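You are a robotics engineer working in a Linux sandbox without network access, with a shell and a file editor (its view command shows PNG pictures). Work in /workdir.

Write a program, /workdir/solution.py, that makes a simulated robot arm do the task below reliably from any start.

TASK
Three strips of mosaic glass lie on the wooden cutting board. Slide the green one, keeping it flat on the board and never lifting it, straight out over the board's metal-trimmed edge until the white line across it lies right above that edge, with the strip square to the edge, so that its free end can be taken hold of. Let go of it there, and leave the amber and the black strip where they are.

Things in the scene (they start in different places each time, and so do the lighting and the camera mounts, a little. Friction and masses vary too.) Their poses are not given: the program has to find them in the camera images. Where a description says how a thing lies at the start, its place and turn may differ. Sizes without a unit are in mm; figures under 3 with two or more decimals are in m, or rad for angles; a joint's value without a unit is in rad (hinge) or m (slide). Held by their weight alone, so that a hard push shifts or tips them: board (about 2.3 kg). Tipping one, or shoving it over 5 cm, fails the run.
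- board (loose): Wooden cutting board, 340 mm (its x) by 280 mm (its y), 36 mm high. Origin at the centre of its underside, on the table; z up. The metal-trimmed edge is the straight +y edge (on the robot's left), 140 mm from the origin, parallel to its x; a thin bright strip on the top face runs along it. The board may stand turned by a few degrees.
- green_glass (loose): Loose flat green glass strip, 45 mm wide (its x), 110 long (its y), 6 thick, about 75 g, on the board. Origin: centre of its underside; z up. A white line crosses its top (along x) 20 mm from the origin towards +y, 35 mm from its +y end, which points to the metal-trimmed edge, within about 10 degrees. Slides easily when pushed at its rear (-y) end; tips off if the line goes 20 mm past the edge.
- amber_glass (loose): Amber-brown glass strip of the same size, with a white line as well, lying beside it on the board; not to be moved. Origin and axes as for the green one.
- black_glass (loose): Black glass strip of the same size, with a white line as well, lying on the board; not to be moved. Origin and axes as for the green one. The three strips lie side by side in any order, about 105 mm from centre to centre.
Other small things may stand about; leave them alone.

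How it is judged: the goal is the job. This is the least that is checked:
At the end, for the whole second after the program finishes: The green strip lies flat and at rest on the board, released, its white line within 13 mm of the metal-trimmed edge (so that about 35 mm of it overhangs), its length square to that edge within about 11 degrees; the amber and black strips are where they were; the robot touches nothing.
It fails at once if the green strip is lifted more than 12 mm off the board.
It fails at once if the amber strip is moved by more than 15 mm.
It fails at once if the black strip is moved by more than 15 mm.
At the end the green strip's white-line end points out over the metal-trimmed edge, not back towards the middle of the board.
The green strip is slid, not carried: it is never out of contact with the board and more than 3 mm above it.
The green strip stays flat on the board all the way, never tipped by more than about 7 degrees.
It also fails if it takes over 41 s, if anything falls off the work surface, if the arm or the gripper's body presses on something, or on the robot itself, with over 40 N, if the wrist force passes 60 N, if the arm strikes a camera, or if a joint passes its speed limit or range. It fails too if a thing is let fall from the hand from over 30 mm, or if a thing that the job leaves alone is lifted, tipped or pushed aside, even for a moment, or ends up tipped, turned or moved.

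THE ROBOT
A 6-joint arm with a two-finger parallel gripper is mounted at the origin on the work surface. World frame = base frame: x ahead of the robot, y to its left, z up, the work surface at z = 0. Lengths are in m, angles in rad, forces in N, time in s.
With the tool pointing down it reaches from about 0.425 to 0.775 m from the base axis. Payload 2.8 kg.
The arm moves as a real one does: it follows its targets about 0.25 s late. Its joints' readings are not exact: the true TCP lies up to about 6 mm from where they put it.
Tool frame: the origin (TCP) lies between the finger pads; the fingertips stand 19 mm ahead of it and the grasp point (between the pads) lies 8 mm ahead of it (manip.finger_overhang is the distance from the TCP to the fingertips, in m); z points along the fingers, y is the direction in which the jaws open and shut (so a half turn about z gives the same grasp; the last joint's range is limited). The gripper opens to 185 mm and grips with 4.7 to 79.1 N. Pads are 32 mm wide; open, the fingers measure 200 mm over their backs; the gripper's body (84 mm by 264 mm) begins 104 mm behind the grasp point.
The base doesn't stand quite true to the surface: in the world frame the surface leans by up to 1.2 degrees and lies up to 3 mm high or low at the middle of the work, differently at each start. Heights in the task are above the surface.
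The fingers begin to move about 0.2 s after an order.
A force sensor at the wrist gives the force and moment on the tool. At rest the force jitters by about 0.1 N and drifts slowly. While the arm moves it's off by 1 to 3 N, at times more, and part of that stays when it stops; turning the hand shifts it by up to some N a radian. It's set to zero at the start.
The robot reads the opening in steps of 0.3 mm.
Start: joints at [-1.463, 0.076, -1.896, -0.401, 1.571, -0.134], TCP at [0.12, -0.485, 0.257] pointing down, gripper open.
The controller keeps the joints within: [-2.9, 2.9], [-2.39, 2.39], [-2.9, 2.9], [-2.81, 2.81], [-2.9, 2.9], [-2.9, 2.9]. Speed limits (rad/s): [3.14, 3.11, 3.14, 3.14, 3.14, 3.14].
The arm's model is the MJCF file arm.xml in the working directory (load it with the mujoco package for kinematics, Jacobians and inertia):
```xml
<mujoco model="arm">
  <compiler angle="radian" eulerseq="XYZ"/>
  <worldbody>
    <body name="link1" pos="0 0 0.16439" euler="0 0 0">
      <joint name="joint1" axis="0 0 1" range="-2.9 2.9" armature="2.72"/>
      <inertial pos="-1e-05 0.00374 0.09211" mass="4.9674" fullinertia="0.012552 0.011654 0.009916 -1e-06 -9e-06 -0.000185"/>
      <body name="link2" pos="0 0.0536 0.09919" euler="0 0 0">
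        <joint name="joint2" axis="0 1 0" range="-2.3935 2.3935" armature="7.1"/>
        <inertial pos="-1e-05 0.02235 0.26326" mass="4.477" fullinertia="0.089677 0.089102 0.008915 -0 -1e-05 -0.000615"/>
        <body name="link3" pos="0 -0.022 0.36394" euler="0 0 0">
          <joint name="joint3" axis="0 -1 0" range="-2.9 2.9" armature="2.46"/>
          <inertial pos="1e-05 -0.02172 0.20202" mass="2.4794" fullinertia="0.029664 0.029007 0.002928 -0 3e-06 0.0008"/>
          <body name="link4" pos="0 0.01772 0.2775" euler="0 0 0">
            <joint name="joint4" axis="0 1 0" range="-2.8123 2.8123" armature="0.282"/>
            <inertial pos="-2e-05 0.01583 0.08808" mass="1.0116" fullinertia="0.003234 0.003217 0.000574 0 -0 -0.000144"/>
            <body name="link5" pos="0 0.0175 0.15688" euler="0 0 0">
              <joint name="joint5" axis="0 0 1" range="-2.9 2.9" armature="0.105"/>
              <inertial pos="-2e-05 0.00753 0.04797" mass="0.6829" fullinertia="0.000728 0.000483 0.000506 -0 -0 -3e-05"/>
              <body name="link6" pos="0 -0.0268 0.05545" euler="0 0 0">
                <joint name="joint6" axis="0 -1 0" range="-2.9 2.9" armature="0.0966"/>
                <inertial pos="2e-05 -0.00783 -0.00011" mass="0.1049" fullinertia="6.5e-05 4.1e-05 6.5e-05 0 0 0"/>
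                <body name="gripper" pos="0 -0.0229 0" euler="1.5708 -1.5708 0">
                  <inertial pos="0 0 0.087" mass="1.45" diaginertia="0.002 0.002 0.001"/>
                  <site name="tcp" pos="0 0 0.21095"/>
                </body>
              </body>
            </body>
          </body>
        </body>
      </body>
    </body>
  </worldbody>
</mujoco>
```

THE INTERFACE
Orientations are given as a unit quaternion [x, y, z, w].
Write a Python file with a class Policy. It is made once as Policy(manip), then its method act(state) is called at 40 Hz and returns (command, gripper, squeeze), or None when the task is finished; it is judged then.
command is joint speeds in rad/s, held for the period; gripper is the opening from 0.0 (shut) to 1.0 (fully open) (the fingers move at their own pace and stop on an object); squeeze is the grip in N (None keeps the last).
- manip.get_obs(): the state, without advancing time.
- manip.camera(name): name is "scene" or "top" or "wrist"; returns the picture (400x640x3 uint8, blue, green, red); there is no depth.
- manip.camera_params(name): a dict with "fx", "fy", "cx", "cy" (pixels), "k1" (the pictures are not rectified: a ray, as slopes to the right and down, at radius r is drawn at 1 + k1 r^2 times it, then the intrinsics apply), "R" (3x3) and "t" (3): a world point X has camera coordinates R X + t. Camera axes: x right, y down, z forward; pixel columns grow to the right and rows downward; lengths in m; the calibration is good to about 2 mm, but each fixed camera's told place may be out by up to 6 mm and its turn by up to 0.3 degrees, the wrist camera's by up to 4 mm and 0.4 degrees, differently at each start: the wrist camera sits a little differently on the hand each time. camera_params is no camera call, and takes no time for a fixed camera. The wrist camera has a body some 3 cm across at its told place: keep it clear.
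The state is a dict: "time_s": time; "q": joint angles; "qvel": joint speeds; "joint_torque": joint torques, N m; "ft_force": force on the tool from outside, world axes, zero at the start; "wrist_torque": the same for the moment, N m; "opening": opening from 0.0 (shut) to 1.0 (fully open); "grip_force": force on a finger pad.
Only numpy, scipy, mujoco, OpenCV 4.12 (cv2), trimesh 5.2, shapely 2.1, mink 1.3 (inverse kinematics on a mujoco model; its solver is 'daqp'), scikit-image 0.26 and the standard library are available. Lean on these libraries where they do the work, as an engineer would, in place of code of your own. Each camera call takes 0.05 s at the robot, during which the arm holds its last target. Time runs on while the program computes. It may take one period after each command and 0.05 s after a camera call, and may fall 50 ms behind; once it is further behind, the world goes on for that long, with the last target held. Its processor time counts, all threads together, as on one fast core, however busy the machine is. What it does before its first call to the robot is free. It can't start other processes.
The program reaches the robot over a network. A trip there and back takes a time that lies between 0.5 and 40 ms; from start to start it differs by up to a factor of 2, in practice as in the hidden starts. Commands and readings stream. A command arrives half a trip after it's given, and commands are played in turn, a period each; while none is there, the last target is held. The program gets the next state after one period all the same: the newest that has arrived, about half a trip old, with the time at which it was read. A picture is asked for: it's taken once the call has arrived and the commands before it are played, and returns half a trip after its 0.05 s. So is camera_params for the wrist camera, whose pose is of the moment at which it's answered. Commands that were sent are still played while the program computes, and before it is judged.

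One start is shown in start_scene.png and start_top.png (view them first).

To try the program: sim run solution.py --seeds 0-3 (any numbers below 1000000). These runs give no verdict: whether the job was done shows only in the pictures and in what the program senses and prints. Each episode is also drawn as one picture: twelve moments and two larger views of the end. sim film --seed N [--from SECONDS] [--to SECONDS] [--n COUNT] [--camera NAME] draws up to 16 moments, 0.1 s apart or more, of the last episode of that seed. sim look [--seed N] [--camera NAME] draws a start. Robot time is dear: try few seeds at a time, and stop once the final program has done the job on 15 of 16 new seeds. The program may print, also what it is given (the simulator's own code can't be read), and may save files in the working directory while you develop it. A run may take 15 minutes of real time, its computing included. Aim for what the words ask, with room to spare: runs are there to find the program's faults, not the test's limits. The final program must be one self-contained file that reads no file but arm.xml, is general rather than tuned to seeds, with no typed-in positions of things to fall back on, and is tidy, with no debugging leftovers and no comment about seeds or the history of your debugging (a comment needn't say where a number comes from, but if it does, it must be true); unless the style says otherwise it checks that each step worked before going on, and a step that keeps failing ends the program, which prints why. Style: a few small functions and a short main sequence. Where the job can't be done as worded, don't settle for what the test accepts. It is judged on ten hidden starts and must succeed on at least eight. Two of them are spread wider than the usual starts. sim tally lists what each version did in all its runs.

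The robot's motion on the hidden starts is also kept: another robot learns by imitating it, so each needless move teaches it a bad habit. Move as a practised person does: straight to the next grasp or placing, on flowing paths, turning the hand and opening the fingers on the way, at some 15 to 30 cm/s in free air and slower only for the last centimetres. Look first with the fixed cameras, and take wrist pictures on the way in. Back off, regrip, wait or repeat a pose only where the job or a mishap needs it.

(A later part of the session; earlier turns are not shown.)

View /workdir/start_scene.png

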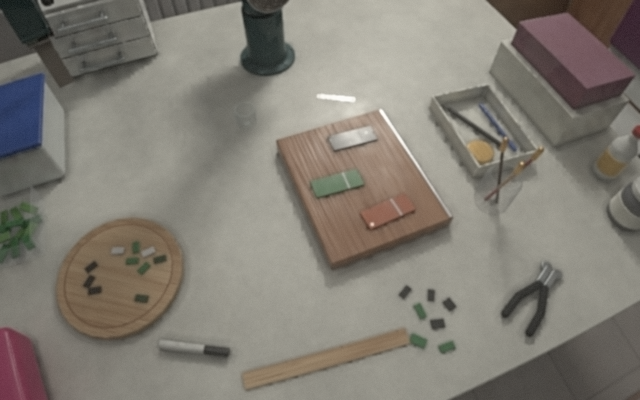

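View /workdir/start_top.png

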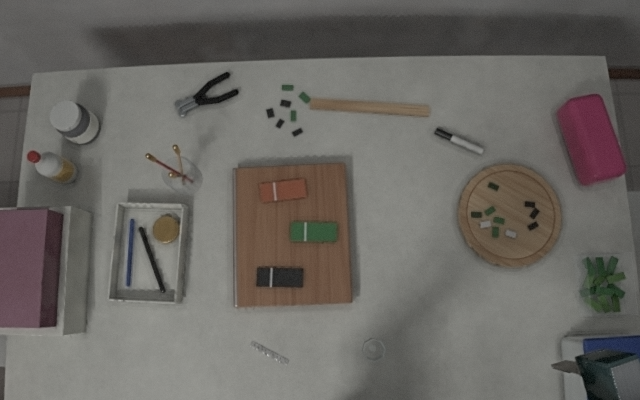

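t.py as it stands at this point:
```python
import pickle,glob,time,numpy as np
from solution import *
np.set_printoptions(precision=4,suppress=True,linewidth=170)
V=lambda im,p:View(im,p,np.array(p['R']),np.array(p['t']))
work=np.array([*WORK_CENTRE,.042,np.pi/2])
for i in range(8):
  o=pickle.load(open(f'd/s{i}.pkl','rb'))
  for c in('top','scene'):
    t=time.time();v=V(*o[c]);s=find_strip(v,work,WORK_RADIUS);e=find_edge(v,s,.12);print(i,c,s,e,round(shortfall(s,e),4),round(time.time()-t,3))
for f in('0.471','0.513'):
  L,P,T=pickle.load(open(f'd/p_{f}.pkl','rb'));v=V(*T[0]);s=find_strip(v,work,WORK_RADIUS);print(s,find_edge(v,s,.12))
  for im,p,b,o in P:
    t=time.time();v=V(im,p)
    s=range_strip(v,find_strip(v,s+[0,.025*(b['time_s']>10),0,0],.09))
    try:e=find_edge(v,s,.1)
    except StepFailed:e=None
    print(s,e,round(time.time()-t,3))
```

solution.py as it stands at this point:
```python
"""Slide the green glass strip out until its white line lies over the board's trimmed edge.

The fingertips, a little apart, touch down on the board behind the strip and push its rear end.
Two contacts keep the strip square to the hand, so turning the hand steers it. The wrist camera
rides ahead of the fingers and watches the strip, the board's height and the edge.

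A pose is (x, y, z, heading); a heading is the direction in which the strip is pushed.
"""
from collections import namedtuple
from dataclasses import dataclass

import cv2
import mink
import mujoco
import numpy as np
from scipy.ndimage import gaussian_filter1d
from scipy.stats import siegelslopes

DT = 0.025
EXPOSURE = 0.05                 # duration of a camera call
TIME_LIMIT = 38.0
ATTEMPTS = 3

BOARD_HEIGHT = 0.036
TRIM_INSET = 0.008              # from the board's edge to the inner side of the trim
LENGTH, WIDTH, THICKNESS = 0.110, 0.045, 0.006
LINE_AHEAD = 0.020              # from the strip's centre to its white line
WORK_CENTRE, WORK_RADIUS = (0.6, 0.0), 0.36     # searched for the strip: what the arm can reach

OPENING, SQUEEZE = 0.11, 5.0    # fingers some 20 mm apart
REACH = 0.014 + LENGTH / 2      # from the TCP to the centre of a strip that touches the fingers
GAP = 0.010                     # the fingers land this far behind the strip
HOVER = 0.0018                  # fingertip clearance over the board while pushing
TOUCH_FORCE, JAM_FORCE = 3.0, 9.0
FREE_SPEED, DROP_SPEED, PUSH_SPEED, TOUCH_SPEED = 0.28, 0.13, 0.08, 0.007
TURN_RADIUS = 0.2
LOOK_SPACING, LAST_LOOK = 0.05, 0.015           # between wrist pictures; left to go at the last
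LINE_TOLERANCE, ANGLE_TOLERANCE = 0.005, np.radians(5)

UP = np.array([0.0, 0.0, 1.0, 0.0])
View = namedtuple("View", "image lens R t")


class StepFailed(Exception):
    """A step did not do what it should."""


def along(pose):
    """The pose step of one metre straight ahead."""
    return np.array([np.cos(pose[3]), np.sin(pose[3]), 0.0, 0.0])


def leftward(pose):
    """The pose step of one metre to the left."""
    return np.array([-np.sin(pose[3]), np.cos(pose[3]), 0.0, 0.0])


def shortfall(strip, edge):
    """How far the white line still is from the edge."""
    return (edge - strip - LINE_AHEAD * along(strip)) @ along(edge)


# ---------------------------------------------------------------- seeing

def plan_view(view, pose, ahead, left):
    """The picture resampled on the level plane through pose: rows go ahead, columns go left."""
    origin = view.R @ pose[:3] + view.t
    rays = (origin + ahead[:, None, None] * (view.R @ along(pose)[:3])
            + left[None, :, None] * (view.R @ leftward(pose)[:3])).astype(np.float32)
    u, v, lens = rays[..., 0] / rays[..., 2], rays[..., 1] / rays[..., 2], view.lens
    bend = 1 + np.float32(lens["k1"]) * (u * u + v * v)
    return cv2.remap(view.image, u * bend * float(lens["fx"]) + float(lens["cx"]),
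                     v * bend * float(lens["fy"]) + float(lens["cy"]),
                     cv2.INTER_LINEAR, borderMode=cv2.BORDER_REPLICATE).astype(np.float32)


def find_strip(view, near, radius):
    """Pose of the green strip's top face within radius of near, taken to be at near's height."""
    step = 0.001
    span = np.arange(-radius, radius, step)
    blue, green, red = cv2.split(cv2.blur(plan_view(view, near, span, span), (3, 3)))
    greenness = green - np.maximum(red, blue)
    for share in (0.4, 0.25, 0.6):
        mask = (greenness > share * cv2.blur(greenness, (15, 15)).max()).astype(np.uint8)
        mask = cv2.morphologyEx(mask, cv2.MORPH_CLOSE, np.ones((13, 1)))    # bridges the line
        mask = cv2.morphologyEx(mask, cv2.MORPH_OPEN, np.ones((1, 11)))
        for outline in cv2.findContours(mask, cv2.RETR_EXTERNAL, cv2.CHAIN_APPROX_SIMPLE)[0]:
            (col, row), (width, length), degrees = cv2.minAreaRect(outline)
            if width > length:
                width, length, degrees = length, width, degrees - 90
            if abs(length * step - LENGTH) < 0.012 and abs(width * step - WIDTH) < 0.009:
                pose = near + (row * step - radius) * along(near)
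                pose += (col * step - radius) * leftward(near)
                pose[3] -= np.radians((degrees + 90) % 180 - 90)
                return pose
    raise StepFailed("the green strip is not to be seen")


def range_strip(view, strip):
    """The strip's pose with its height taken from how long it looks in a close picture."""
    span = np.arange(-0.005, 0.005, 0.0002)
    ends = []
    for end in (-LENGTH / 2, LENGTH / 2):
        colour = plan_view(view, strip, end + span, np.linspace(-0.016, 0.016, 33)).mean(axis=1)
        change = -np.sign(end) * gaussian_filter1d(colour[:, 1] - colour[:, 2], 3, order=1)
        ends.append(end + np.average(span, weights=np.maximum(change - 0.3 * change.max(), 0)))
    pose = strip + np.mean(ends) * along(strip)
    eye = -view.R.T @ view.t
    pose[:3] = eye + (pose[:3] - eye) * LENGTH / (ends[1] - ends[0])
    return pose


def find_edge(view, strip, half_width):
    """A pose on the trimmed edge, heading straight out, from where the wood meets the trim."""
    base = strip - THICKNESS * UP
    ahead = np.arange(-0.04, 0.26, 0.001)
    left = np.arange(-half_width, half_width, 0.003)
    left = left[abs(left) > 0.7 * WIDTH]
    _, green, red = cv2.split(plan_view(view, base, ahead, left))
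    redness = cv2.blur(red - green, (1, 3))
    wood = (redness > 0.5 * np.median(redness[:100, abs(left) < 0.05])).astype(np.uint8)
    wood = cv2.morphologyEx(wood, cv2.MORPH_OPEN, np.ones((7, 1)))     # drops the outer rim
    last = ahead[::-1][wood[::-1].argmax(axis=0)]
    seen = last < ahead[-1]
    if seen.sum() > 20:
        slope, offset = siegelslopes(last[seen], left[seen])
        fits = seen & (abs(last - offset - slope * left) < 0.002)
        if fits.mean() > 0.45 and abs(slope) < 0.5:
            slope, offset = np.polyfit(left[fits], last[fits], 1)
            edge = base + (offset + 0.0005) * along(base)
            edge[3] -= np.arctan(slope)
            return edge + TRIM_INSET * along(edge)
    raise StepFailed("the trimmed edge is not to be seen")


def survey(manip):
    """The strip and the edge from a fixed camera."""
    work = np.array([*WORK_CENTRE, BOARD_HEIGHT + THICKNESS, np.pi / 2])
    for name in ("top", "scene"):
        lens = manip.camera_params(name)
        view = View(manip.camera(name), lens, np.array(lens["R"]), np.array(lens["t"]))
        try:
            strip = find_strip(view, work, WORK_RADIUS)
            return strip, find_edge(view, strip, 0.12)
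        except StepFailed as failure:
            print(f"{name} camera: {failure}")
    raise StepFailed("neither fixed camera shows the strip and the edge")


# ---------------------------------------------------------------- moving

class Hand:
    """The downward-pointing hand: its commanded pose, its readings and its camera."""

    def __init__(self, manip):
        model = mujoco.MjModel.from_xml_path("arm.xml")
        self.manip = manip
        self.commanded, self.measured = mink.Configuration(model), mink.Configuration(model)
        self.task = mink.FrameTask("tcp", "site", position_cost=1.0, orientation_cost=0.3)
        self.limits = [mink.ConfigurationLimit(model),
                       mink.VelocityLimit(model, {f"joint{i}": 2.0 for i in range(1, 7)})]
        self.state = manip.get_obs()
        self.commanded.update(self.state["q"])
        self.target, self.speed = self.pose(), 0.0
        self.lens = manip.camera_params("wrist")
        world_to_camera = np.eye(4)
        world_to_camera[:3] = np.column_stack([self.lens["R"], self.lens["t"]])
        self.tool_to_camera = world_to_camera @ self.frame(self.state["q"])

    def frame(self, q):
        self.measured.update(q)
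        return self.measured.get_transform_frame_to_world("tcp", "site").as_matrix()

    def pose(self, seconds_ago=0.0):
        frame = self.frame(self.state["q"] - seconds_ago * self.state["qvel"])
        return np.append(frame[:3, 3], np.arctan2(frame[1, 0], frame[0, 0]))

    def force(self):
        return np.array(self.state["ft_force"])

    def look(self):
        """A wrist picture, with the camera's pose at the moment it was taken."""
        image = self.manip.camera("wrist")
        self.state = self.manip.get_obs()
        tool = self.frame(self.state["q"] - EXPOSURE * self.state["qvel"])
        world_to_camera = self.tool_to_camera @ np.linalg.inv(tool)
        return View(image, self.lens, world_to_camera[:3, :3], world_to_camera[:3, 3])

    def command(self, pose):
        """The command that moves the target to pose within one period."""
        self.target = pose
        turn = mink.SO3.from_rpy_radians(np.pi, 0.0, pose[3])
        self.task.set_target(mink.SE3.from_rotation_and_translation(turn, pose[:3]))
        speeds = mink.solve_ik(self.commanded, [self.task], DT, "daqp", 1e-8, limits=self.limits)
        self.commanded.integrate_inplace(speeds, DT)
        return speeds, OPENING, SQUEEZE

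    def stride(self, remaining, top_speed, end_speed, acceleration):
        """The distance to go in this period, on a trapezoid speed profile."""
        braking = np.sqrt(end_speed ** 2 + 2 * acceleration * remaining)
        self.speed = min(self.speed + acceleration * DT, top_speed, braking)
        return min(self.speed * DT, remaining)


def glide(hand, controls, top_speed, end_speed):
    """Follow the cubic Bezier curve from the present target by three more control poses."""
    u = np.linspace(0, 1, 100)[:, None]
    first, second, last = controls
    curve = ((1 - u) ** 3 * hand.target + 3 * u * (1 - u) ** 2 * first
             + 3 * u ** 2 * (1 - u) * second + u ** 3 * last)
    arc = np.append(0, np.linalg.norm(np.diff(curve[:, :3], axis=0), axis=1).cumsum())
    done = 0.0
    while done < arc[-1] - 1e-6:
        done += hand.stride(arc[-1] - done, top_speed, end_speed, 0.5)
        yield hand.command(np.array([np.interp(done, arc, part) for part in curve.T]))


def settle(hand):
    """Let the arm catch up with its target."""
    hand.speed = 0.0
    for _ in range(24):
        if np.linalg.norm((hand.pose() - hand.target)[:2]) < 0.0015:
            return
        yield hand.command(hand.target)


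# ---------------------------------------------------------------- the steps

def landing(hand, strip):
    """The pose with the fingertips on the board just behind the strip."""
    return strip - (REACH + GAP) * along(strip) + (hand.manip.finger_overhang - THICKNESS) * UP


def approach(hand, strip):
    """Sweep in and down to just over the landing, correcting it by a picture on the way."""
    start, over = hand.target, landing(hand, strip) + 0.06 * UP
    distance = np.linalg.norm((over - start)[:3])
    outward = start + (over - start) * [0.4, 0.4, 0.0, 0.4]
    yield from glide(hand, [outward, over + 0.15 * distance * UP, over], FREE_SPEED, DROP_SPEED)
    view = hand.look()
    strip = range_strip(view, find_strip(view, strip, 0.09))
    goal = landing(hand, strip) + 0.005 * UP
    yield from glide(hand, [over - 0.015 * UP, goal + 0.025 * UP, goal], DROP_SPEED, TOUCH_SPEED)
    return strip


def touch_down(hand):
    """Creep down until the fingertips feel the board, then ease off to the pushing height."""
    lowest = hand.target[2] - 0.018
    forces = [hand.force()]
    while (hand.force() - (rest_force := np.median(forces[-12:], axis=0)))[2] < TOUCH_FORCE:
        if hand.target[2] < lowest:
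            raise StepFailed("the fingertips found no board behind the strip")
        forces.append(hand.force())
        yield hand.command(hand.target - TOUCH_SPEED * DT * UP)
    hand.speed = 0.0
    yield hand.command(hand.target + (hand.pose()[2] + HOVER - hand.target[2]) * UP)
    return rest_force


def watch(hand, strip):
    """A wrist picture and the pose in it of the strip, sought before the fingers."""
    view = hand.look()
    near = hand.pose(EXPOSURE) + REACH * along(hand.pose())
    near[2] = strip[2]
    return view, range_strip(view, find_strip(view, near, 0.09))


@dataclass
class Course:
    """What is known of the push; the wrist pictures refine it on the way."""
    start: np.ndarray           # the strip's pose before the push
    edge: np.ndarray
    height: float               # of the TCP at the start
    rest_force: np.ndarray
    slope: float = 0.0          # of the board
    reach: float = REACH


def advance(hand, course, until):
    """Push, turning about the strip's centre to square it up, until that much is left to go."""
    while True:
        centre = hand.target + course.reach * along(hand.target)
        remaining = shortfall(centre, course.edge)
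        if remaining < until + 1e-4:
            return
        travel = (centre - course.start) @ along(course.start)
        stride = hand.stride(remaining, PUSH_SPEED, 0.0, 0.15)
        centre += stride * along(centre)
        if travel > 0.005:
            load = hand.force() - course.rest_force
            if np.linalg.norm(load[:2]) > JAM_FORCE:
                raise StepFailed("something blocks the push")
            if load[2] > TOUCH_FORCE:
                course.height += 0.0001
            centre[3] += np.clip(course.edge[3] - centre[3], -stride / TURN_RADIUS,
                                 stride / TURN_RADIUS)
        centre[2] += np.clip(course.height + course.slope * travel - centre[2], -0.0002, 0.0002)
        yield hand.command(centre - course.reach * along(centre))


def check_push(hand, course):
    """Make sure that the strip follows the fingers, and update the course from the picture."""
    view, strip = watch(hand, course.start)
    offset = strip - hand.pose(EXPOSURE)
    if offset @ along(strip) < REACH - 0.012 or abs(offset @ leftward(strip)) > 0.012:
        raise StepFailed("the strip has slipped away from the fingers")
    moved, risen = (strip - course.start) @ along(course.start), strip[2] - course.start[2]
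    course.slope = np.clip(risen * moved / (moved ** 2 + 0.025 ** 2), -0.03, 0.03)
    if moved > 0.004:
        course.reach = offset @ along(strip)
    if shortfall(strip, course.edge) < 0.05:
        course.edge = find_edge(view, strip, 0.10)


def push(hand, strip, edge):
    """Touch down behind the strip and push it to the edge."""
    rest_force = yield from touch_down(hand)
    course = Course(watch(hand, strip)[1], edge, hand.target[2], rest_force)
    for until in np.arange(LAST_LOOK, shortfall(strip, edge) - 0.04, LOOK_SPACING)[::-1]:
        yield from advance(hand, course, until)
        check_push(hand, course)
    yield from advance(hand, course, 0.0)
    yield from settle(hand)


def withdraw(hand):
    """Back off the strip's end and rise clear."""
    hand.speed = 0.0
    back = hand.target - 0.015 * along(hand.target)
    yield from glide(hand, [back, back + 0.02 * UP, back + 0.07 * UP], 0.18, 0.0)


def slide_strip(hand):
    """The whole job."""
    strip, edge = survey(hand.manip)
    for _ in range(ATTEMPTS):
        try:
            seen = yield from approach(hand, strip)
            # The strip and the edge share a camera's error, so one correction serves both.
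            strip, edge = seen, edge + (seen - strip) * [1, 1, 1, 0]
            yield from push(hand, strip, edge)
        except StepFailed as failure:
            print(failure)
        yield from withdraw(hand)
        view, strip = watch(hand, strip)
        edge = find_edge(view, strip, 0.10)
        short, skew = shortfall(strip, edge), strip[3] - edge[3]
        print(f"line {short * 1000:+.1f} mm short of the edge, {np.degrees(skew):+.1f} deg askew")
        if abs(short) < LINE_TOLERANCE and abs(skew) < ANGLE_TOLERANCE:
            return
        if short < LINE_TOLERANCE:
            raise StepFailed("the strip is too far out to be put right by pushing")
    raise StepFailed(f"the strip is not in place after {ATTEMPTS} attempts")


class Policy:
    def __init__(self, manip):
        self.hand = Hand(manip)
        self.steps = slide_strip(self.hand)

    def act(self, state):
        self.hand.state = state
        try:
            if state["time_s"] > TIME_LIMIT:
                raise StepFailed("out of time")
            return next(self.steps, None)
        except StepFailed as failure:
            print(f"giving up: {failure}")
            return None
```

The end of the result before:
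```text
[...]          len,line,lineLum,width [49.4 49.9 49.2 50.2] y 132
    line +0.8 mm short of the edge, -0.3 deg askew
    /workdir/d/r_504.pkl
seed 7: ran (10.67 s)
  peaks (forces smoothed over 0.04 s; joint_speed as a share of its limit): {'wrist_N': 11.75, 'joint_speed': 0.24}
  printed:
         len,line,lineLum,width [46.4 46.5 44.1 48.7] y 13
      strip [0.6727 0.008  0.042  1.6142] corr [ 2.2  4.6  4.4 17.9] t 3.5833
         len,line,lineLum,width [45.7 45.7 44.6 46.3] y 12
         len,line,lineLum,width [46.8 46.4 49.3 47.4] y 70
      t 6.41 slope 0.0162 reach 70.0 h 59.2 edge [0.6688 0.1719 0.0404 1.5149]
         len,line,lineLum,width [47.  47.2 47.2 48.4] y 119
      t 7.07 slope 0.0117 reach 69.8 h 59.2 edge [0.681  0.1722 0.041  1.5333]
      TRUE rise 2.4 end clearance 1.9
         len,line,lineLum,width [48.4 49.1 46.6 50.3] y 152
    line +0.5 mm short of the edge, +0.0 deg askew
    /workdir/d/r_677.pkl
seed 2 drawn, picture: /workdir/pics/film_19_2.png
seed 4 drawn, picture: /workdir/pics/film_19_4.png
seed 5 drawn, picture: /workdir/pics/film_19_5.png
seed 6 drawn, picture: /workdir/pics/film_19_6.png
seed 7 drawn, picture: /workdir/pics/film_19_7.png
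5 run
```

```bash
cd /workdir; python - <<'E'
s=open('solution.py').read()
def rep(a,b):
    global s
    assert s.count(a)==1,a
    s=s.replace(a,b)
def between(a,b,new):
    global s
    i,j=s.index(a),s.index(b); s=s[:i]+new+s[j:]
rep("HOVER = 0.0018 ","HOVER = 0.0020 ")
rep("TOUCH_FORCE, JAM_FORCE = 3.0, 9.0","TOUCH_FORCE, JAM_FORCE = 3.5, 9.0")
rep("0.05, 0.015  ","0.05, 0.018  ")
rep("REACH = 0.014 +","REACH = 0.015 +")
between("def range_strip","def survey",'''def range_strip(view, strip):
    """The strip's pose with its height taken from how large it looks in a close picture."""
    span = np.arange(-0.005, 0.005, 0.0002)
    pose, scales = strip.copy(), []
    for turn, size, breadth in ((0.0, LENGTH, WIDTH), (np.pi / 2, WIDTH, LENGTH)):
        axis, borders = strip + [0, 0, 0, turn], []
        for border in (-size / 2, size / 2):
            patch = plan_view(view, axis, border + span, np.linspace(-0.36, 0.36, 40) * breadth)
            _, green, red = patch.mean(axis=1).T
            change = np.sign(border) * gaussian_filter1d(red - green, 3, order=1)
            weights = np.maximum(change - 0.3 * change.max(), 1e-9)
            borders.append(border + np.average(span, weights=weights))
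        pose += np.mean(borders) * along(axis)
        scales.append(size / (borders[1] - borders[0]))
    eye = -view.R.T @ view.t
    pose[:3] = eye + (pose[:3] - eye) * np.mean(scales)
    return pose


def find_edge(view, strip):
    """A pose on the trimmed edge, heading straight out, from where the wood meets the trim."""
    base, step = strip - THICKNESS * UP, 0.001
    ahead = np.arange(-0.04, 0.26, step)
    left = np.arange(-0.12, 0.12, 0.003)
    left = left[abs(left) > 0.7 * WIDTH]
    _, green, red = cv2.split(plan_view(view, base, ahead, left))
    redness = cv2.blur(red - green, (1, 3))
    wood = redness > 0.5 * np.median(redness[ahead < 0][:, abs(left) < 0.05])
    wood = cv2.morphologyEx(wood.astype(np.uint8), cv2.MORPH_OPEN, np.ones((7, 1)))  # no thin rim
    labels = cv2.connectedComponents(wood)[1]
    board = labels == np.bincount(labels.ravel(), wood.ravel()).argmax()
    last = ahead[::-1][board[::-1].argmax(axis=0)]
    seen = last < ahead[-1]
    if seen.sum() > 20:
        slope, offset = siegelslopes(last[seen], left[seen])
        fits = seen & (abs(last - offset - slope * left) < 0.002)
        if fits.sum() > 0.6 * seen.sum() and abs(slope) < 0.5:
            slope, offset = np.polyfit(left[fits], last[fits], 1)
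            edge = base + (offset + step / 2) * along(base)
            edge[3] -= np.arctan(slope)
            return edge + TRIM_INSET * along(edge)
    raise StepFailed("the trimmed edge is not to be seen")


''')
rep("find_edge(view, strip, 0.12)","find_edge(view, strip)")
between("def landing","class Policy",'''@dataclass
class Course:
    """What is known of the push; touch and the wrist pictures refine it on the way."""
    strip: np.ndarray           # as last seen
    edge: np.ndarray
    start: np.ndarray = None    # the strip's pose at touch-down
    height: float = None        # of the TCP as the push begins
    rest_force: np.ndarray = None
    slope: float = 0.0          # of the board, along the push
    reach: float = REACH


def watch(hand, course):
    """Take a wrist picture and find the strip in it, near where it was last seen."""
    view = hand.look()
    course.strip = range_strip(view, find_strip(view, course.strip, 0.16))
    return view


def landing(hand, strip):
    """The pose with the fingertips on the board just behind the strip."""
    return strip - (REACH + GAP) * along(strip) + (hand.manip.finger_overhang - THICKNESS) * UP


def approach(hand, course):
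    """Sweep in and down to just over the landing, correcting it by a picture on the way."""
    start, over = hand.target, landing(hand, course.strip) + 0.06 * UP
    distance = np.linalg.norm((over - start)[:3])
    level = start + (over - start) * [0.4, 0.4, 0.0, 0.4]
    yield from glide(hand, [level, over + 0.15 * distance * UP, over], FREE_SPEED, DROP_SPEED)
    watch(hand, course)
    goal = landing(hand, course.strip) + 0.004 * UP
    yield from glide(hand, [over - 0.015 * UP, goal + 0.025 * UP, goal], DROP_SPEED, TOUCH_SPEED)


def touch_down(hand, course):
    """Creep down until the fingertips feel the board, then ease off to the pushing height."""
    lowest = hand.target[2] - 0.018
    forces = [hand.force()]
    while (hand.force() - (rest_force := np.median(forces[-12:], axis=0)))[2] < TOUCH_FORCE:
        if hand.target[2] < lowest:
            raise StepFailed("the fingertips found no board behind the strip")
        forces.append(hand.force())
        yield hand.command(hand.target - TOUCH_SPEED * DT * UP)
    hand.speed = 0.0
    course.height, course.rest_force = hand.pose()[2] + HOVER, rest_force
    yield hand.command(hand.target + (course.height - hand.target[2]) * UP)
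    watch(hand, course)
    course.start = course.strip


def advance(hand, course, until):
    """Push, turning about the strip's centre to square it up, until that much is left to go."""
    while True:
        centre = hand.target + course.reach * along(hand.target)
        remaining = shortfall(centre, course.edge)
        if remaining < until + 1e-4:
            return
        travel = (centre - course.start) @ along(course.start)
        stride = hand.stride(remaining, PUSH_SPEED, 0.0, 0.15)
        centre += stride * along(centre)
        if travel > 0.005:
            load = hand.force() - course.rest_force
            if np.linalg.norm(load[:2]) > JAM_FORCE:
                raise StepFailed("something blocks the push")
            if load[2] > TOUCH_FORCE:       # the fingertips are brushing the board
                course.height += 0.0001
            most = stride / TURN_RADIUS
            centre[3] += np.clip(course.edge[3] - centre[3], -most, most)
        centre[2] += np.clip(course.height + course.slope * travel - centre[2], -0.0002, 0.0002)
        yield hand.command(centre - course.reach * along(centre))


def check_push(hand, course):
    """Make sure that the strip follows the fingers, and update the course from the picture."""
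    view = watch(hand, course)
    strip = course.strip
    offset = strip - hand.pose(EXPOSURE)
    if offset @ along(strip) < REACH - 0.012 or abs(offset @ leftward(strip)) > 0.012:
        raise StepFailed("the strip has slipped away from the fingers")
    moved, risen = (strip - course.start) @ along(course.start), strip[2] - course.start[2]
    if moved > 0.004:
        course.reach = offset @ along(strip)
        # Over a short way the rise says little, so the slope is shrunk towards level.
        course.slope = np.clip(risen * moved / (moved ** 2 + 0.025 ** 2), -0.03, 0.03)
    if shortfall(strip, course.edge) < 0.055:
        course.edge = find_edge(view, strip)


def push(hand, course):
    """Push the strip to the edge in one stroke, with a few pictures on the way."""
    first_look = shortfall(course.strip, course.edge) - 0.04
    looks = np.arange(LAST_LOOK + LOOK_SPACING, first_look, LOOK_SPACING)[::-1]
    for until in [*looks, LAST_LOOK]:
        yield from advance(hand, course, until)
        check_push(hand, course)
    yield from advance(hand, course, 0.0)
    yield from settle(hand)


def withdraw(hand):
    """Back off the strip's end and rise clear."""
    hand.speed = 0.0
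    back = hand.target - 0.015 * along(hand.target)
    yield from glide(hand, [back, back + 0.02 * UP, back + 0.07 * UP], 0.18, 0.0)


def in_place(hand, course):
    """Whether the released strip lies as it should; False if it wants a further push."""
    view = watch(hand, course)
    course.edge = find_edge(view, course.strip)
    short, skew = shortfall(course.strip, course.edge), course.strip[3] - course.edge[3]
    print(f"line {short * 1000:+.1f} mm short of the edge, {np.degrees(skew):+.1f} degrees askew")
    if short > LINE_TOLERANCE:
        return False
    if short < -LINE_TOLERANCE or abs(skew) > ANGLE_TOLERANCE:
        raise StepFailed("the strip is too far out to be put right by pushing")
    return True


def slide_strip(hand):
    """The whole job."""
    course = Course(*survey(hand.manip))
    for _ in range(ATTEMPTS):
        try:
            yield from approach(hand, course)
            yield from touch_down(hand, course)
            yield from push(hand, course)
        except StepFailed as failure:
            print(failure)
            yield from withdraw(hand)
            continue
        yield from withdraw(hand)
        if in_place(hand, course):
            return
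    raise StepFailed(f"the strip is not in place after {ATTEMPTS} attempts")


''')
open('solution.py','w').write(s)
E
sed -i 's/,\.12)/)/g; s/find_edge(v,s,\.1)/find_edge(v,s)/' t.py; python t.py
cat > t4.py <<'E'
import pickle,numpy as np
from solution import *
o=pickle.load(open('d/s0.pkl','rb'))
class M:
    finger_overhang=.019
    def get_obs(s):return o['st']
    def camera_params(s,n):return o[n][1]
import solution;solution.watch=lambda h,c:None
for x in(.41,.6,.77):
  for y in(-.2,.15):
    for a in(-.4,.4):
      h=Hand(M());c=Course(np.array([x,y,.042,np.pi/2+a]),None);Q=[];V=[];r=[]
      for v,_,_ in approach(h,c):Q.append(h.commanded.q);V.append(v);r.append(np.hypot(*h.target[:2]))
      print(x,y,a,np.abs(Q).max(0).round(2),np.abs(V).max().round(2),round(min(r),3),round(max(r),3),np.linalg.norm(h.frame(Q[-1])[:3,3]-h.target[:3]).round(4))
E
python t4.py
```

```text
0 top [0.4711 0.038  0.042  1.5396] [0.4753 0.1548 0.036  1.4728] 0.0967 0.031
0 scene [0.4575 0.0385 0.042  1.5708] [0.4584 0.1558 0.036  1.461 ] 0.0968 0.015
1 top [ 0.5651 -0.1309  0.042   1.3521] [0.5947 0.008  0.036  1.4972] 0.1208 0.017
1 scene [ 0.5607 -0.128   0.042   1.3645] [0.5891 0.012  0.036  1.4857] 0.1221 0.015
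2 top [ 0.571  -0.0339  0.042   1.4853] [0.5827 0.1115 0.036  1.5811] 0.1253 0.017
2 scene [ 0.5741 -0.0313  0.042   1.4877] [0.5855 0.1165 0.036  1.5985] 0.1275 0.017
3 top [ 0.5132 -0.0645  0.042   1.6374] [0.5023 0.0958 0.036  1.6611] 0.1406 0.016
3 scene [ 0.5215 -0.0746  0.042   1.6421] [0.51   0.0841 0.036  1.6622] 0.1391 0.016
4 top [0.5703 0.0459 0.042  1.3877] [0.5999 0.2096 0.036  1.4782] 0.1458 0.017
4 scene [0.5687 0.0487 0.042  1.3784] [0.6004 0.2157 0.036  1.4857] 0.1493 0.016
5 top [ 0.5639 -0.0146  0.042   1.3869] [0.5828 0.0928 0.036  1.5228] 0.0884 0.015
5 scene [ 0.5666 -0.0171  0.042   1.4056] [0.5837 0.0913 0.036  1.5207] 0.0892 0.016
6 top [0.6727 0.008  0.042  1.6142] [0.6666 0.1675 0.036  1.5136] 0.139 0.018
6 scene [0.671  0.0114 0.042  1.6184] [0.664  0.1736 0.036  1.5212] 0.1418 0.017
7 top [ 0.4973 -0.0402  0.042   1.4995] [0.5105 0.1499 0.036  1.5512] 0.1704 0.017
7 scene [ 0.4996 -0.0367  0.042   1.5007] [0.5127 0.1557 0.036  1.5461] 0.1726 0.018
[0.4711 0.038  0.042  1.5396] [0.4753 0.1548 0.036  1.4728]
[0.4689 0.0387 0.0474 1.5722] None 0.003
[0.4682 0.0358 0.0483 1.5722] None 0.002
[0.4682 0.0361 0.047  1.5579] None 0.002
[0.4695 0.0358 0.0471 1.5579] None 0.003
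[0.4677 0.0652 0.0472 1.5733] [0.4681 0.1548 0.0412 1.4904] 0.003
[0.4677 0.1148 0.0477 1.5733] [0.4682 0.1542 0.0417 1.4927] 0.003
[0.4676 0.1208 0.0475 1.5733] [0.4682 0.152  0.0415 1.4923] 0.003
[0.4691 0.1209 0.0476 1.5733] [0.4697 0.152  0.0416 1.4894] 0.003
[ 0.5132 -0.0645  0.042   1.6374] [0.5023 0.0958 0.036  1.6611]
[ 0.5182 -0.0715  0.0458  1.6696] None 0.003
[ 0.5174 -0.074   0.0462  1.6469] None 0.002
[ 0.5171 -0.0738  0.0448  1.6469] None 0.002
[ 0.5179 -0.0741  0.0448  1.6469] None 0.002
[ 0.5198 -0.0374  0.0448  1.5943] None 0.002
[0.5197 0.0131 0.0447 1.5943] [0.5172 0.0906 0.0387 1.6765] 0.003
[0.5197 0.0186 0.0446 1.5943] [0.5174 0.0881 0.0386 1.6773] 0.002
[0.5209 0.019  0.0446 1.5718] [0.52   0.0879 0.0386 1.6784] 0.002
0.41 -0.2 -0.4 [1.46 0.49 2.36 1.28 1.57 1.94] 1.52 0.452 0.499 0.0
0.41 -0.2 0.4 [1.46 0.55 2.18 1.16 1.57 2.66] 1.82 0.471 0.519 0.0
0.41 0.15 -0.4 [1.46 0.47 2.65 1.5  1.57 1.15] 1.07 0.312 0.499 0.0
0.41 0.15 0.4 [1.46 0.46 2.43 1.33 1.57 1.95] 1.0 0.345 0.499 0.0
0.6 -0.2 -0.4 [1.46 0.73 1.95 0.89 1.57 1.73] 0.9 0.49 0.631 0.0
0.6 -0.2 0.4 [1.46 0.83 1.92 0.75 1.57 2.48] 1.21 0.494 0.688 0.0
0.6 0.15 -0.4 [1.46 0.63 2.21 1.03 1.57 1.15] 0.71 0.396 0.574 0.0
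0.6 0.15 0.4 [1.46 0.73 2.15 0.88 1.57 1.96] 0.77 0.415 0.636 0.0
0.77 -0.2 -0.4 [1.46 1.08 1.91 0.43 1.57 1.61] 0.9 0.498 0.788 0.0
0.77 -0.2 0.4 [1.46 1.4  1.9  0.41 1.57 2.38] 2.0 0.499 0.847 0.0
0.77 0.15 -0.4 [1.46 0.95 2.07 0.59 1.57 1.16] 0.76 0.44 0.743 0.0
0.77 0.15 0.4 [1.46 1.13 2.04 0.44 1.57 1.96] 1.08 0.45 0.805 0.0
```

```bash
cd /workdir; cat > f1.txt <<'E'

_td=touch_down;_adv=advance;_N=[0]
def touch_down(hand,c):
    _N[0]+=1
    yield from _td(hand,c)
    print('touch',_N[0],hand.state['time_s'])
    if _N[0]==1: c.height+=.007
def advance(hand,c,u):
    yield from _adv(hand,c,max(u,.009) if _N[0]==2 else u)
E
cat solution.py f1.txt > dev.py; sim run dev.py --seeds 20-21
```

```text
seed 20: ran (17.05 s)
  peaks (forces smoothed over 0.04 s; joint_speed as a share of its limit): {'wrist_N': 12.4, 'joint_speed': 0.29}
  printed:
    touch 1 4.4833
    the strip has slipped away from the fingers
    touch 2 8.8417
    line +10.0 mm short of the edge, +0.3 degrees askew
    touch 3 14.0
    line +1.0 mm short of the edge, +0.3 degrees askew
seed 21: ran (16.86 s)
  peaks (forces smoothed over 0.04 s; joint_speed as a share of its limit): {'wrist_N': 17.45, 'joint_speed': 0.24}
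  printed:
    touch 1 4.4583
    the strip has slipped away from the fingers
    touch 2 8.5417
    line +9.2 mm short of the edge, -0.4 degrees askew
    touch 3 13.8833
    line +1.1 mm short of the edge, -0.4 degrees askew
seed 20 drawn, picture: /workdir/pics/film_21_20.png
seed 21 drawn, picture: /workdir/pics/film_21_21.png
2 run
```

```bash
cd /workdir; sim run solution.py --seeds 100-107
```

```text
seed 100: ran (9.28 s)
  peaks (forces smoothed over 0.04 s; joint_speed as a share of its limit): {'wrist_N': 14.52, 'joint_speed': 0.28}
  printed:
    line -0.0 mm short of the edge, -0.4 degrees askew
seed 101: ran (9.79 s)
  peaks (forces smoothed over 0.04 s; joint_speed as a share of its limit): {'wrist_N': 10.86, 'joint_speed': 0.27}
  printed:
    line +0.5 mm short of the edge, +0.3 degrees askew
seed 102: ran (9.02 s)
  peaks (forces smoothed over 0.04 s; joint_speed as a share of its limit): {'wrist_N': 12.02, 'joint_speed': 0.27}
  printed:
    line +0.1 mm short of the edge, -0.1 degrees askew
seed 103: ran (8.72 s)
  peaks (forces smoothed over 0.04 s; joint_speed as a share of its limit): {'wrist_N': 9.46, 'joint_speed': 0.63}
  printed:
    line +0.9 mm short of the edge, -0.4 degrees askew
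seed 104: ran (9.14 s)
  peaks (forces smoothed over 0.04 s; joint_speed as a share of its limit): {'wrist_N': 11.25, 'joint_speed': 0.23}
  printed:
    line +0.9 mm short of the edge, -0.4 degrees askew
seed 105: ran (9.47 s)
  peaks (forces smoothed over 0.04 s; joint_speed as a share of its limit): {'wrist_N': 11.79, 'joint_speed': 0.26}
  printed:
    line +1.2 mm short of the edge, -0.2 degrees askew
seed 106: ran (9.82 s)
  peaks (forces smoothed over 0.04 s; joint_speed as a share of its limit): {'wrist_N': 13.33, 'joint_speed': 0.3}
  printed:
    line +0.4 mm short of the edge, -0.8 degrees askew
seed 107: ran (9.32 s)
  peaks (forces smoothed over 0.04 s; joint_speed as a share of its limit): {'wrist_N': 8.79, 'joint_speed': 0.33}
  printed:
    line +0.5 mm short of the edge, +0.0 degrees askew
seed 100 drawn, picture: /workdir/pics/film_29_100.png
seed 101 drawn, picture: /workdir/pics/film_29_101.png
seed 102 drawn, picture: /workdir/pics/film_29_102.png
seed 103 drawn, picture: /workdir/pics/film_29_103.png
seed 104 drawn, picture: /workdir/pics/film_29_104.png
seed 105 drawn, picture: /workdir/pics/film_29_105.png
seed 106 drawn, picture: /workdir/pics/film_29_106.png
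seed 107 drawn, picture: /workdir/pics/film_29_107.png
8 run
```

View /workdir/pics/film_29_103.png

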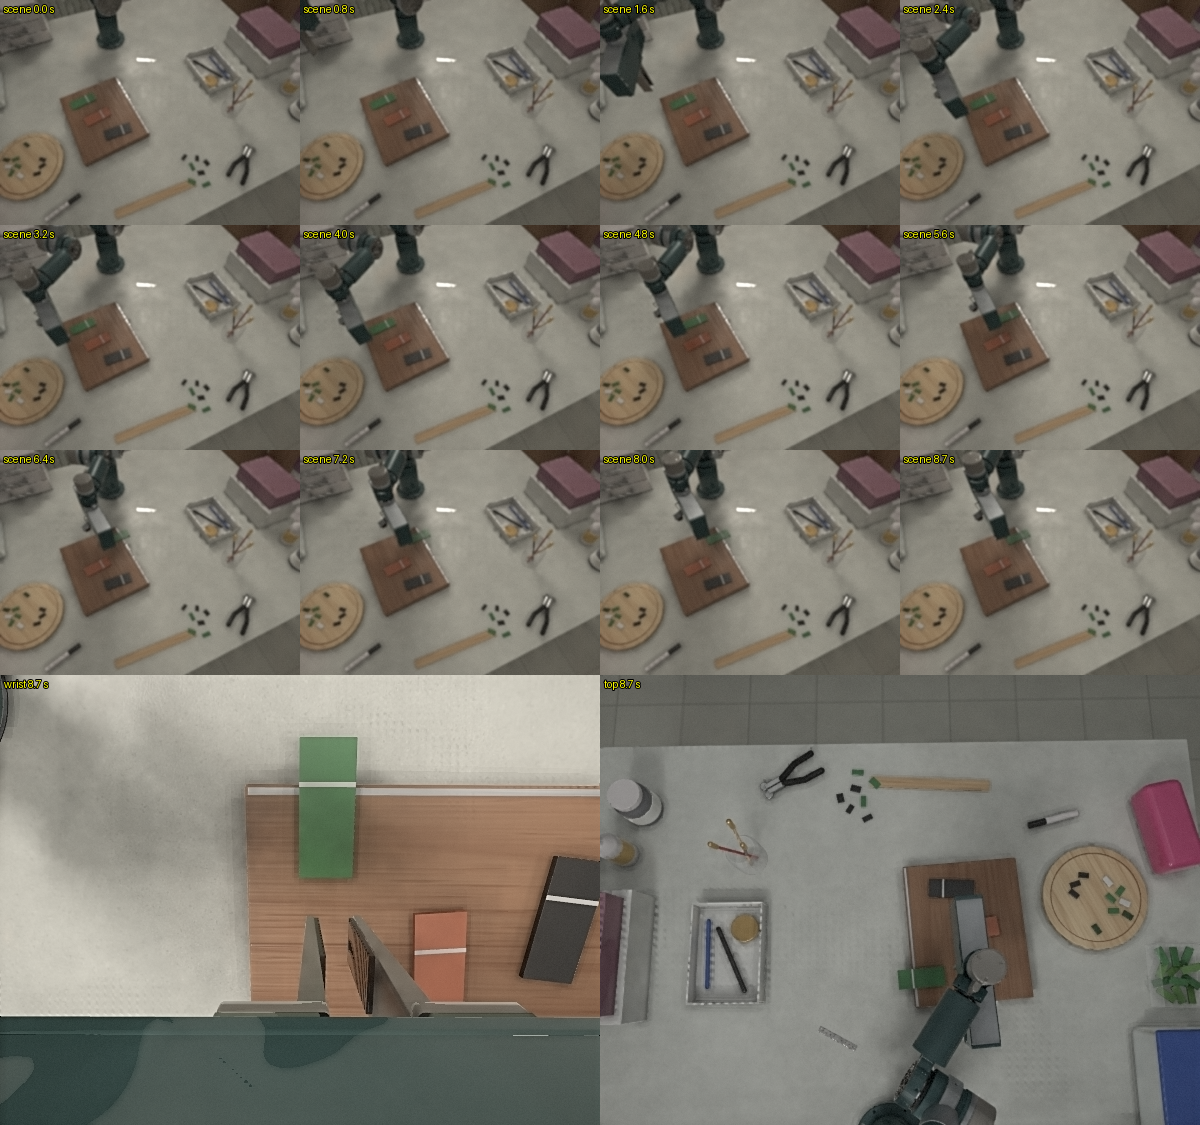

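```bash
cd /workdir; sim run solution.py --seeds 108-115 | grep -v drawn; python -c "
import cv2,glob,numpy as np
I=[cv2.resize(cv2.imread(glob.glob(f'pics/film_*_{s}.png')[0])[675:],None,fx=.55,fy=.55,interpolation=cv2.INTER_AREA) for s in range(100,116)]
I+=[0*I[0]]*2
cv2.imwrite('m.png',np.vstack([np.hstack(I[i:i+3]) for i in range(0,18,3)]))"
```

View /workdir/m.png

```text
seed 108: ran (9.77 s)
  peaks (forces smoothed over 0.04 s; joint_speed as a share of its limit): {'wrist_N': 10.63, 'joint_speed': 0.25}
  printed:
    line +0.9 mm short of the edge, -0.4 degrees askew
seed 109: ran (9.14 s)
  peaks (forces smoothed over 0.04 s; joint_speed as a share of its limit): {'wrist_N': 8.25, 'joint_speed': 0.31}
  printed:
    line +0.5 mm short of the edge, +0.0 degrees askew
seed 110: ran (9.32 s)
  peaks (forces smoothed over 0.04 s; joint_speed as a share of its limit): {'wrist_N': 17.43, 'joint_speed': 0.33}
  printed:
    line +0.9 mm short of the edge, +0.6 degrees askew
seed 111: ran (9.47 s)
  peaks (forces smoothed over 0.04 s; joint_speed as a share of its limit): {'wrist_N': 8.34, 'joint_speed': 0.32}
  printed:
    line +1.0 mm short of the edge, -0.6 degrees askew
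seed 112: ran (9.09 s)
  peaks (forces smoothed over 0.04 s; joint_speed as a share of its limit): {'wrist_N': 17.22, 'joint_speed': 0.22}
  printed:
    line -0.0 mm short of the edge, -0.3 degrees askew
seed 113: ran (9.49 s)
  peaks (forces smoothed over 0.04 s; joint_speed as a share of its limit): {'wrist_N': 9.68, 'joint_speed': 0.32}
  printed:
    line +1.0 mm short of the edge, -0.3 degrees askew
seed 114: ran (9.07 s)
  peaks (forces smoothed over 0.04 s; joint_speed as a share of its limit): {'wrist_N': 10.99, 'joint_speed': 0.36}
  printed:
    line +1.8 mm short of the edge, -0.7 degrees askew
seed 115: ran (9.72 s)
  peaks (forces smoothed over 0.04 s; joint_speed as a share of its limit): {'wrist_N': 7.95, 'joint_speed': 0.23}
  printed:
    line +1.2 mm short of the edge, -1.6 degrees askew
8 run
```

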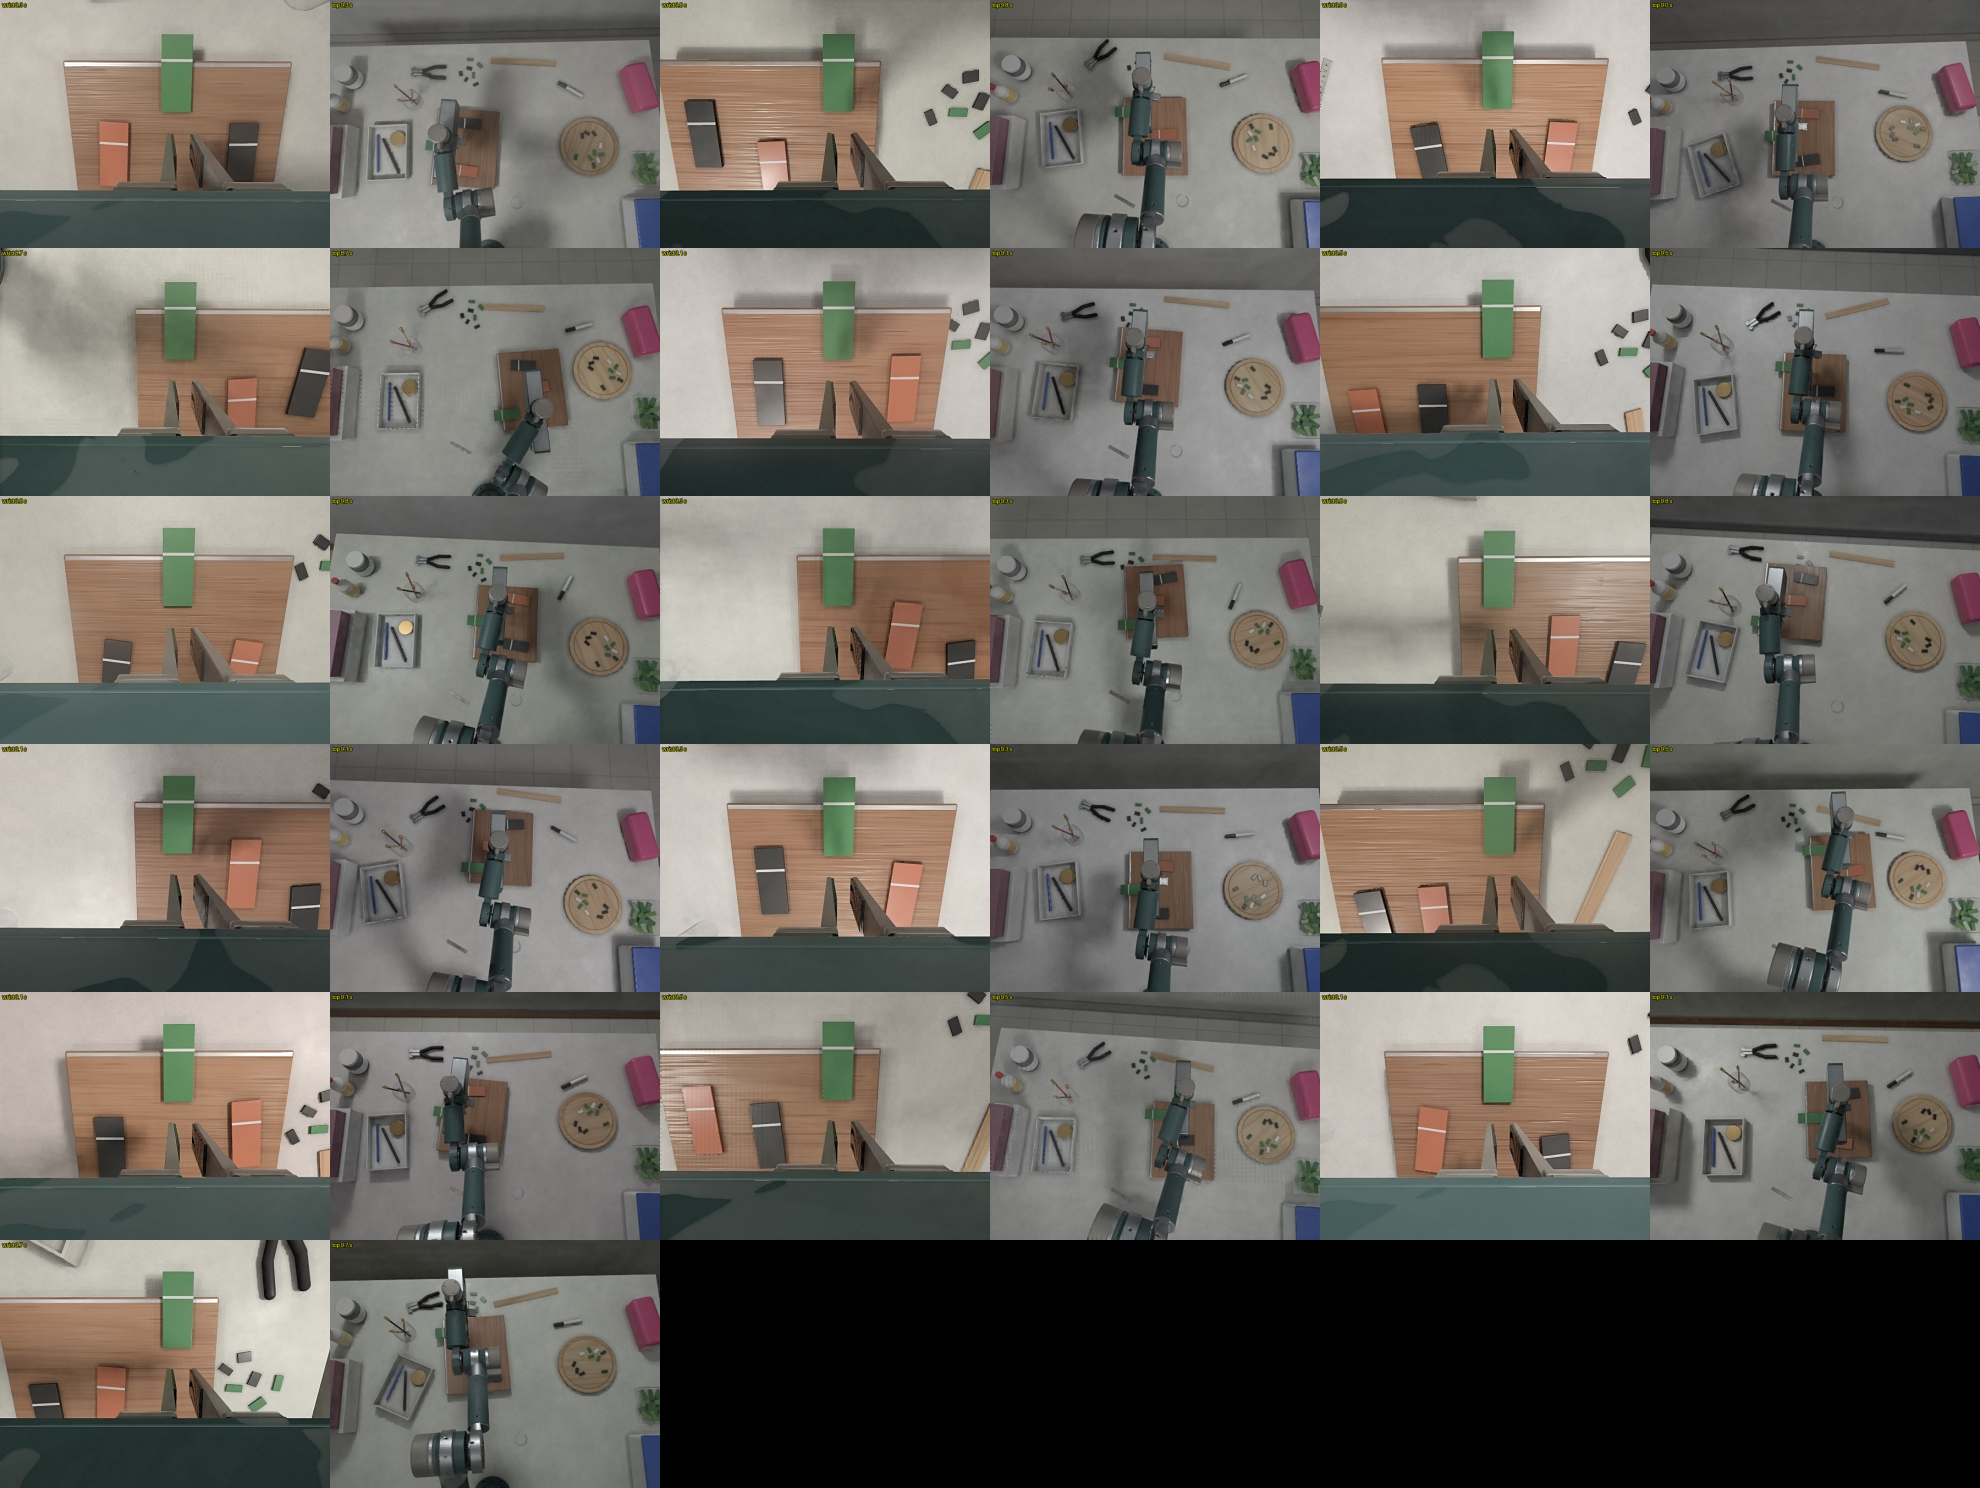

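```bash
cd /workdir; rm -rf d dev.py probe?.py t.py t?.py v?.py wrap*.txt f1.txt m.png __pycache__; sim tally; ls; sed -n 1,62p solution.py; awk 'length>100' solution.py; wc -l solution.py
```

```text
version 1, probe0.py: 8 runs, on seeds 0-7; peak wrist force 0 N, highest fall 0 mm, largest shift of a thing to be left alone 0 mm
version 2, probe1.py: 2 runs, on seeds 0-1; peak wrist force 27 N, highest fall 0 mm, largest shift of a thing to be left alone 3 mm
version 3, dev.py: 4 runs, on seeds 0-3; peak wrist force 16 N, highest fall 0 mm, largest shift of a thing to be left alone 0 mm
version 4, dev.py: 5 runs, on seeds 2,4-7; peak wrist force 16 N, highest fall 0 mm, largest shift of a thing to be left alone 0 mm
version 5, dev.py: 2 runs, on seeds 20-21; peak wrist force 17 N, highest fall 0 mm, largest shift of a thing to be left alone 0 mm
version 6, solution.py as it stands: 16 runs, on seeds 100-115; peak wrist force 17 N, highest fall 0 mm, largest shift of a thing to be left alone 0 mm
arm.xml
pics
solution.py
start_scene.png
start_top.png
"""Slide the green glass strip out until its white line lies over the board's trimmed edge.

The fingertips, a little apart, touch down on the board behind the strip and push its rear end.
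Two contacts keep the strip square to the hand, so turning the hand steers it. The wrist camera
rides ahead of the fingers and watches the strip, the board's height and the edge.

A pose is (x, y, z, heading); a heading is the direction in which the strip is pushed.
"""
from collections import namedtuple
from dataclasses import dataclass

import cv2
import mink
import mujoco
import numpy as np
from scipy.ndimage import gaussian_filter1d
from scipy.stats import siegelslopes

DT = 0.025
EXPOSURE = 0.05                 # duration of a camera call
TIME_LIMIT = 38.0
ATTEMPTS = 3

BOARD_HEIGHT = 0.036
TRIM_INSET = 0.008              # from the board's edge to the inner side of the trim
LENGTH, WIDTH, THICKNESS = 0.110, 0.045, 0.006
LINE_AHEAD = 0.020              # from the strip's centre to its white line
WORK_CENTRE, WORK_RADIUS = (0.6, 0.0), 0.36     # searched for the strip: what the arm can reach

OPENING, SQUEEZE = 0.11, 5.0    # fingers some 20 mm apart
REACH = 0.015 + LENGTH / 2      # from the TCP to the centre of a strip that touches the fingers
GAP = 0.010                     # the fingers land this far behind the strip
HOVER = 0.0020                  # fingertip clearance over the board while pushing
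TOUCH_FORCE, JAM_FORCE = 3.5, 9.0
FREE_SPEED, DROP_SPEED, PUSH_SPEED, TOUCH_SPEED = 0.28, 0.13, 0.08, 0.007
TURN_RADIUS = 0.2
LOOK_SPACING, LAST_LOOK = 0.05, 0.018           # between wrist pictures; left to go at the last
LINE_TOLERANCE, ANGLE_TOLERANCE = 0.005, np.radians(5)

UP = np.array([0.0, 0.0, 1.0, 0.0])
View = namedtuple("View", "image lens R t")


class StepFailed(Exception):
    """A step did not do what it should."""


def along(pose):
    """The pose step of one metre straight ahead."""
    return np.array([np.cos(pose[3]), np.sin(pose[3]), 0.0, 0.0])


def leftward(pose):
    """The pose step of one metre to the left."""
    return np.array([-np.sin(pose[3]), np.cos(pose[3]), 0.0, 0.0])


def shortfall(strip, edge):
    """How far the white line still is from the edge."""
    return (edge - strip - LINE_AHEAD * along(strip)) @ along(edge)


387 solution.py
```

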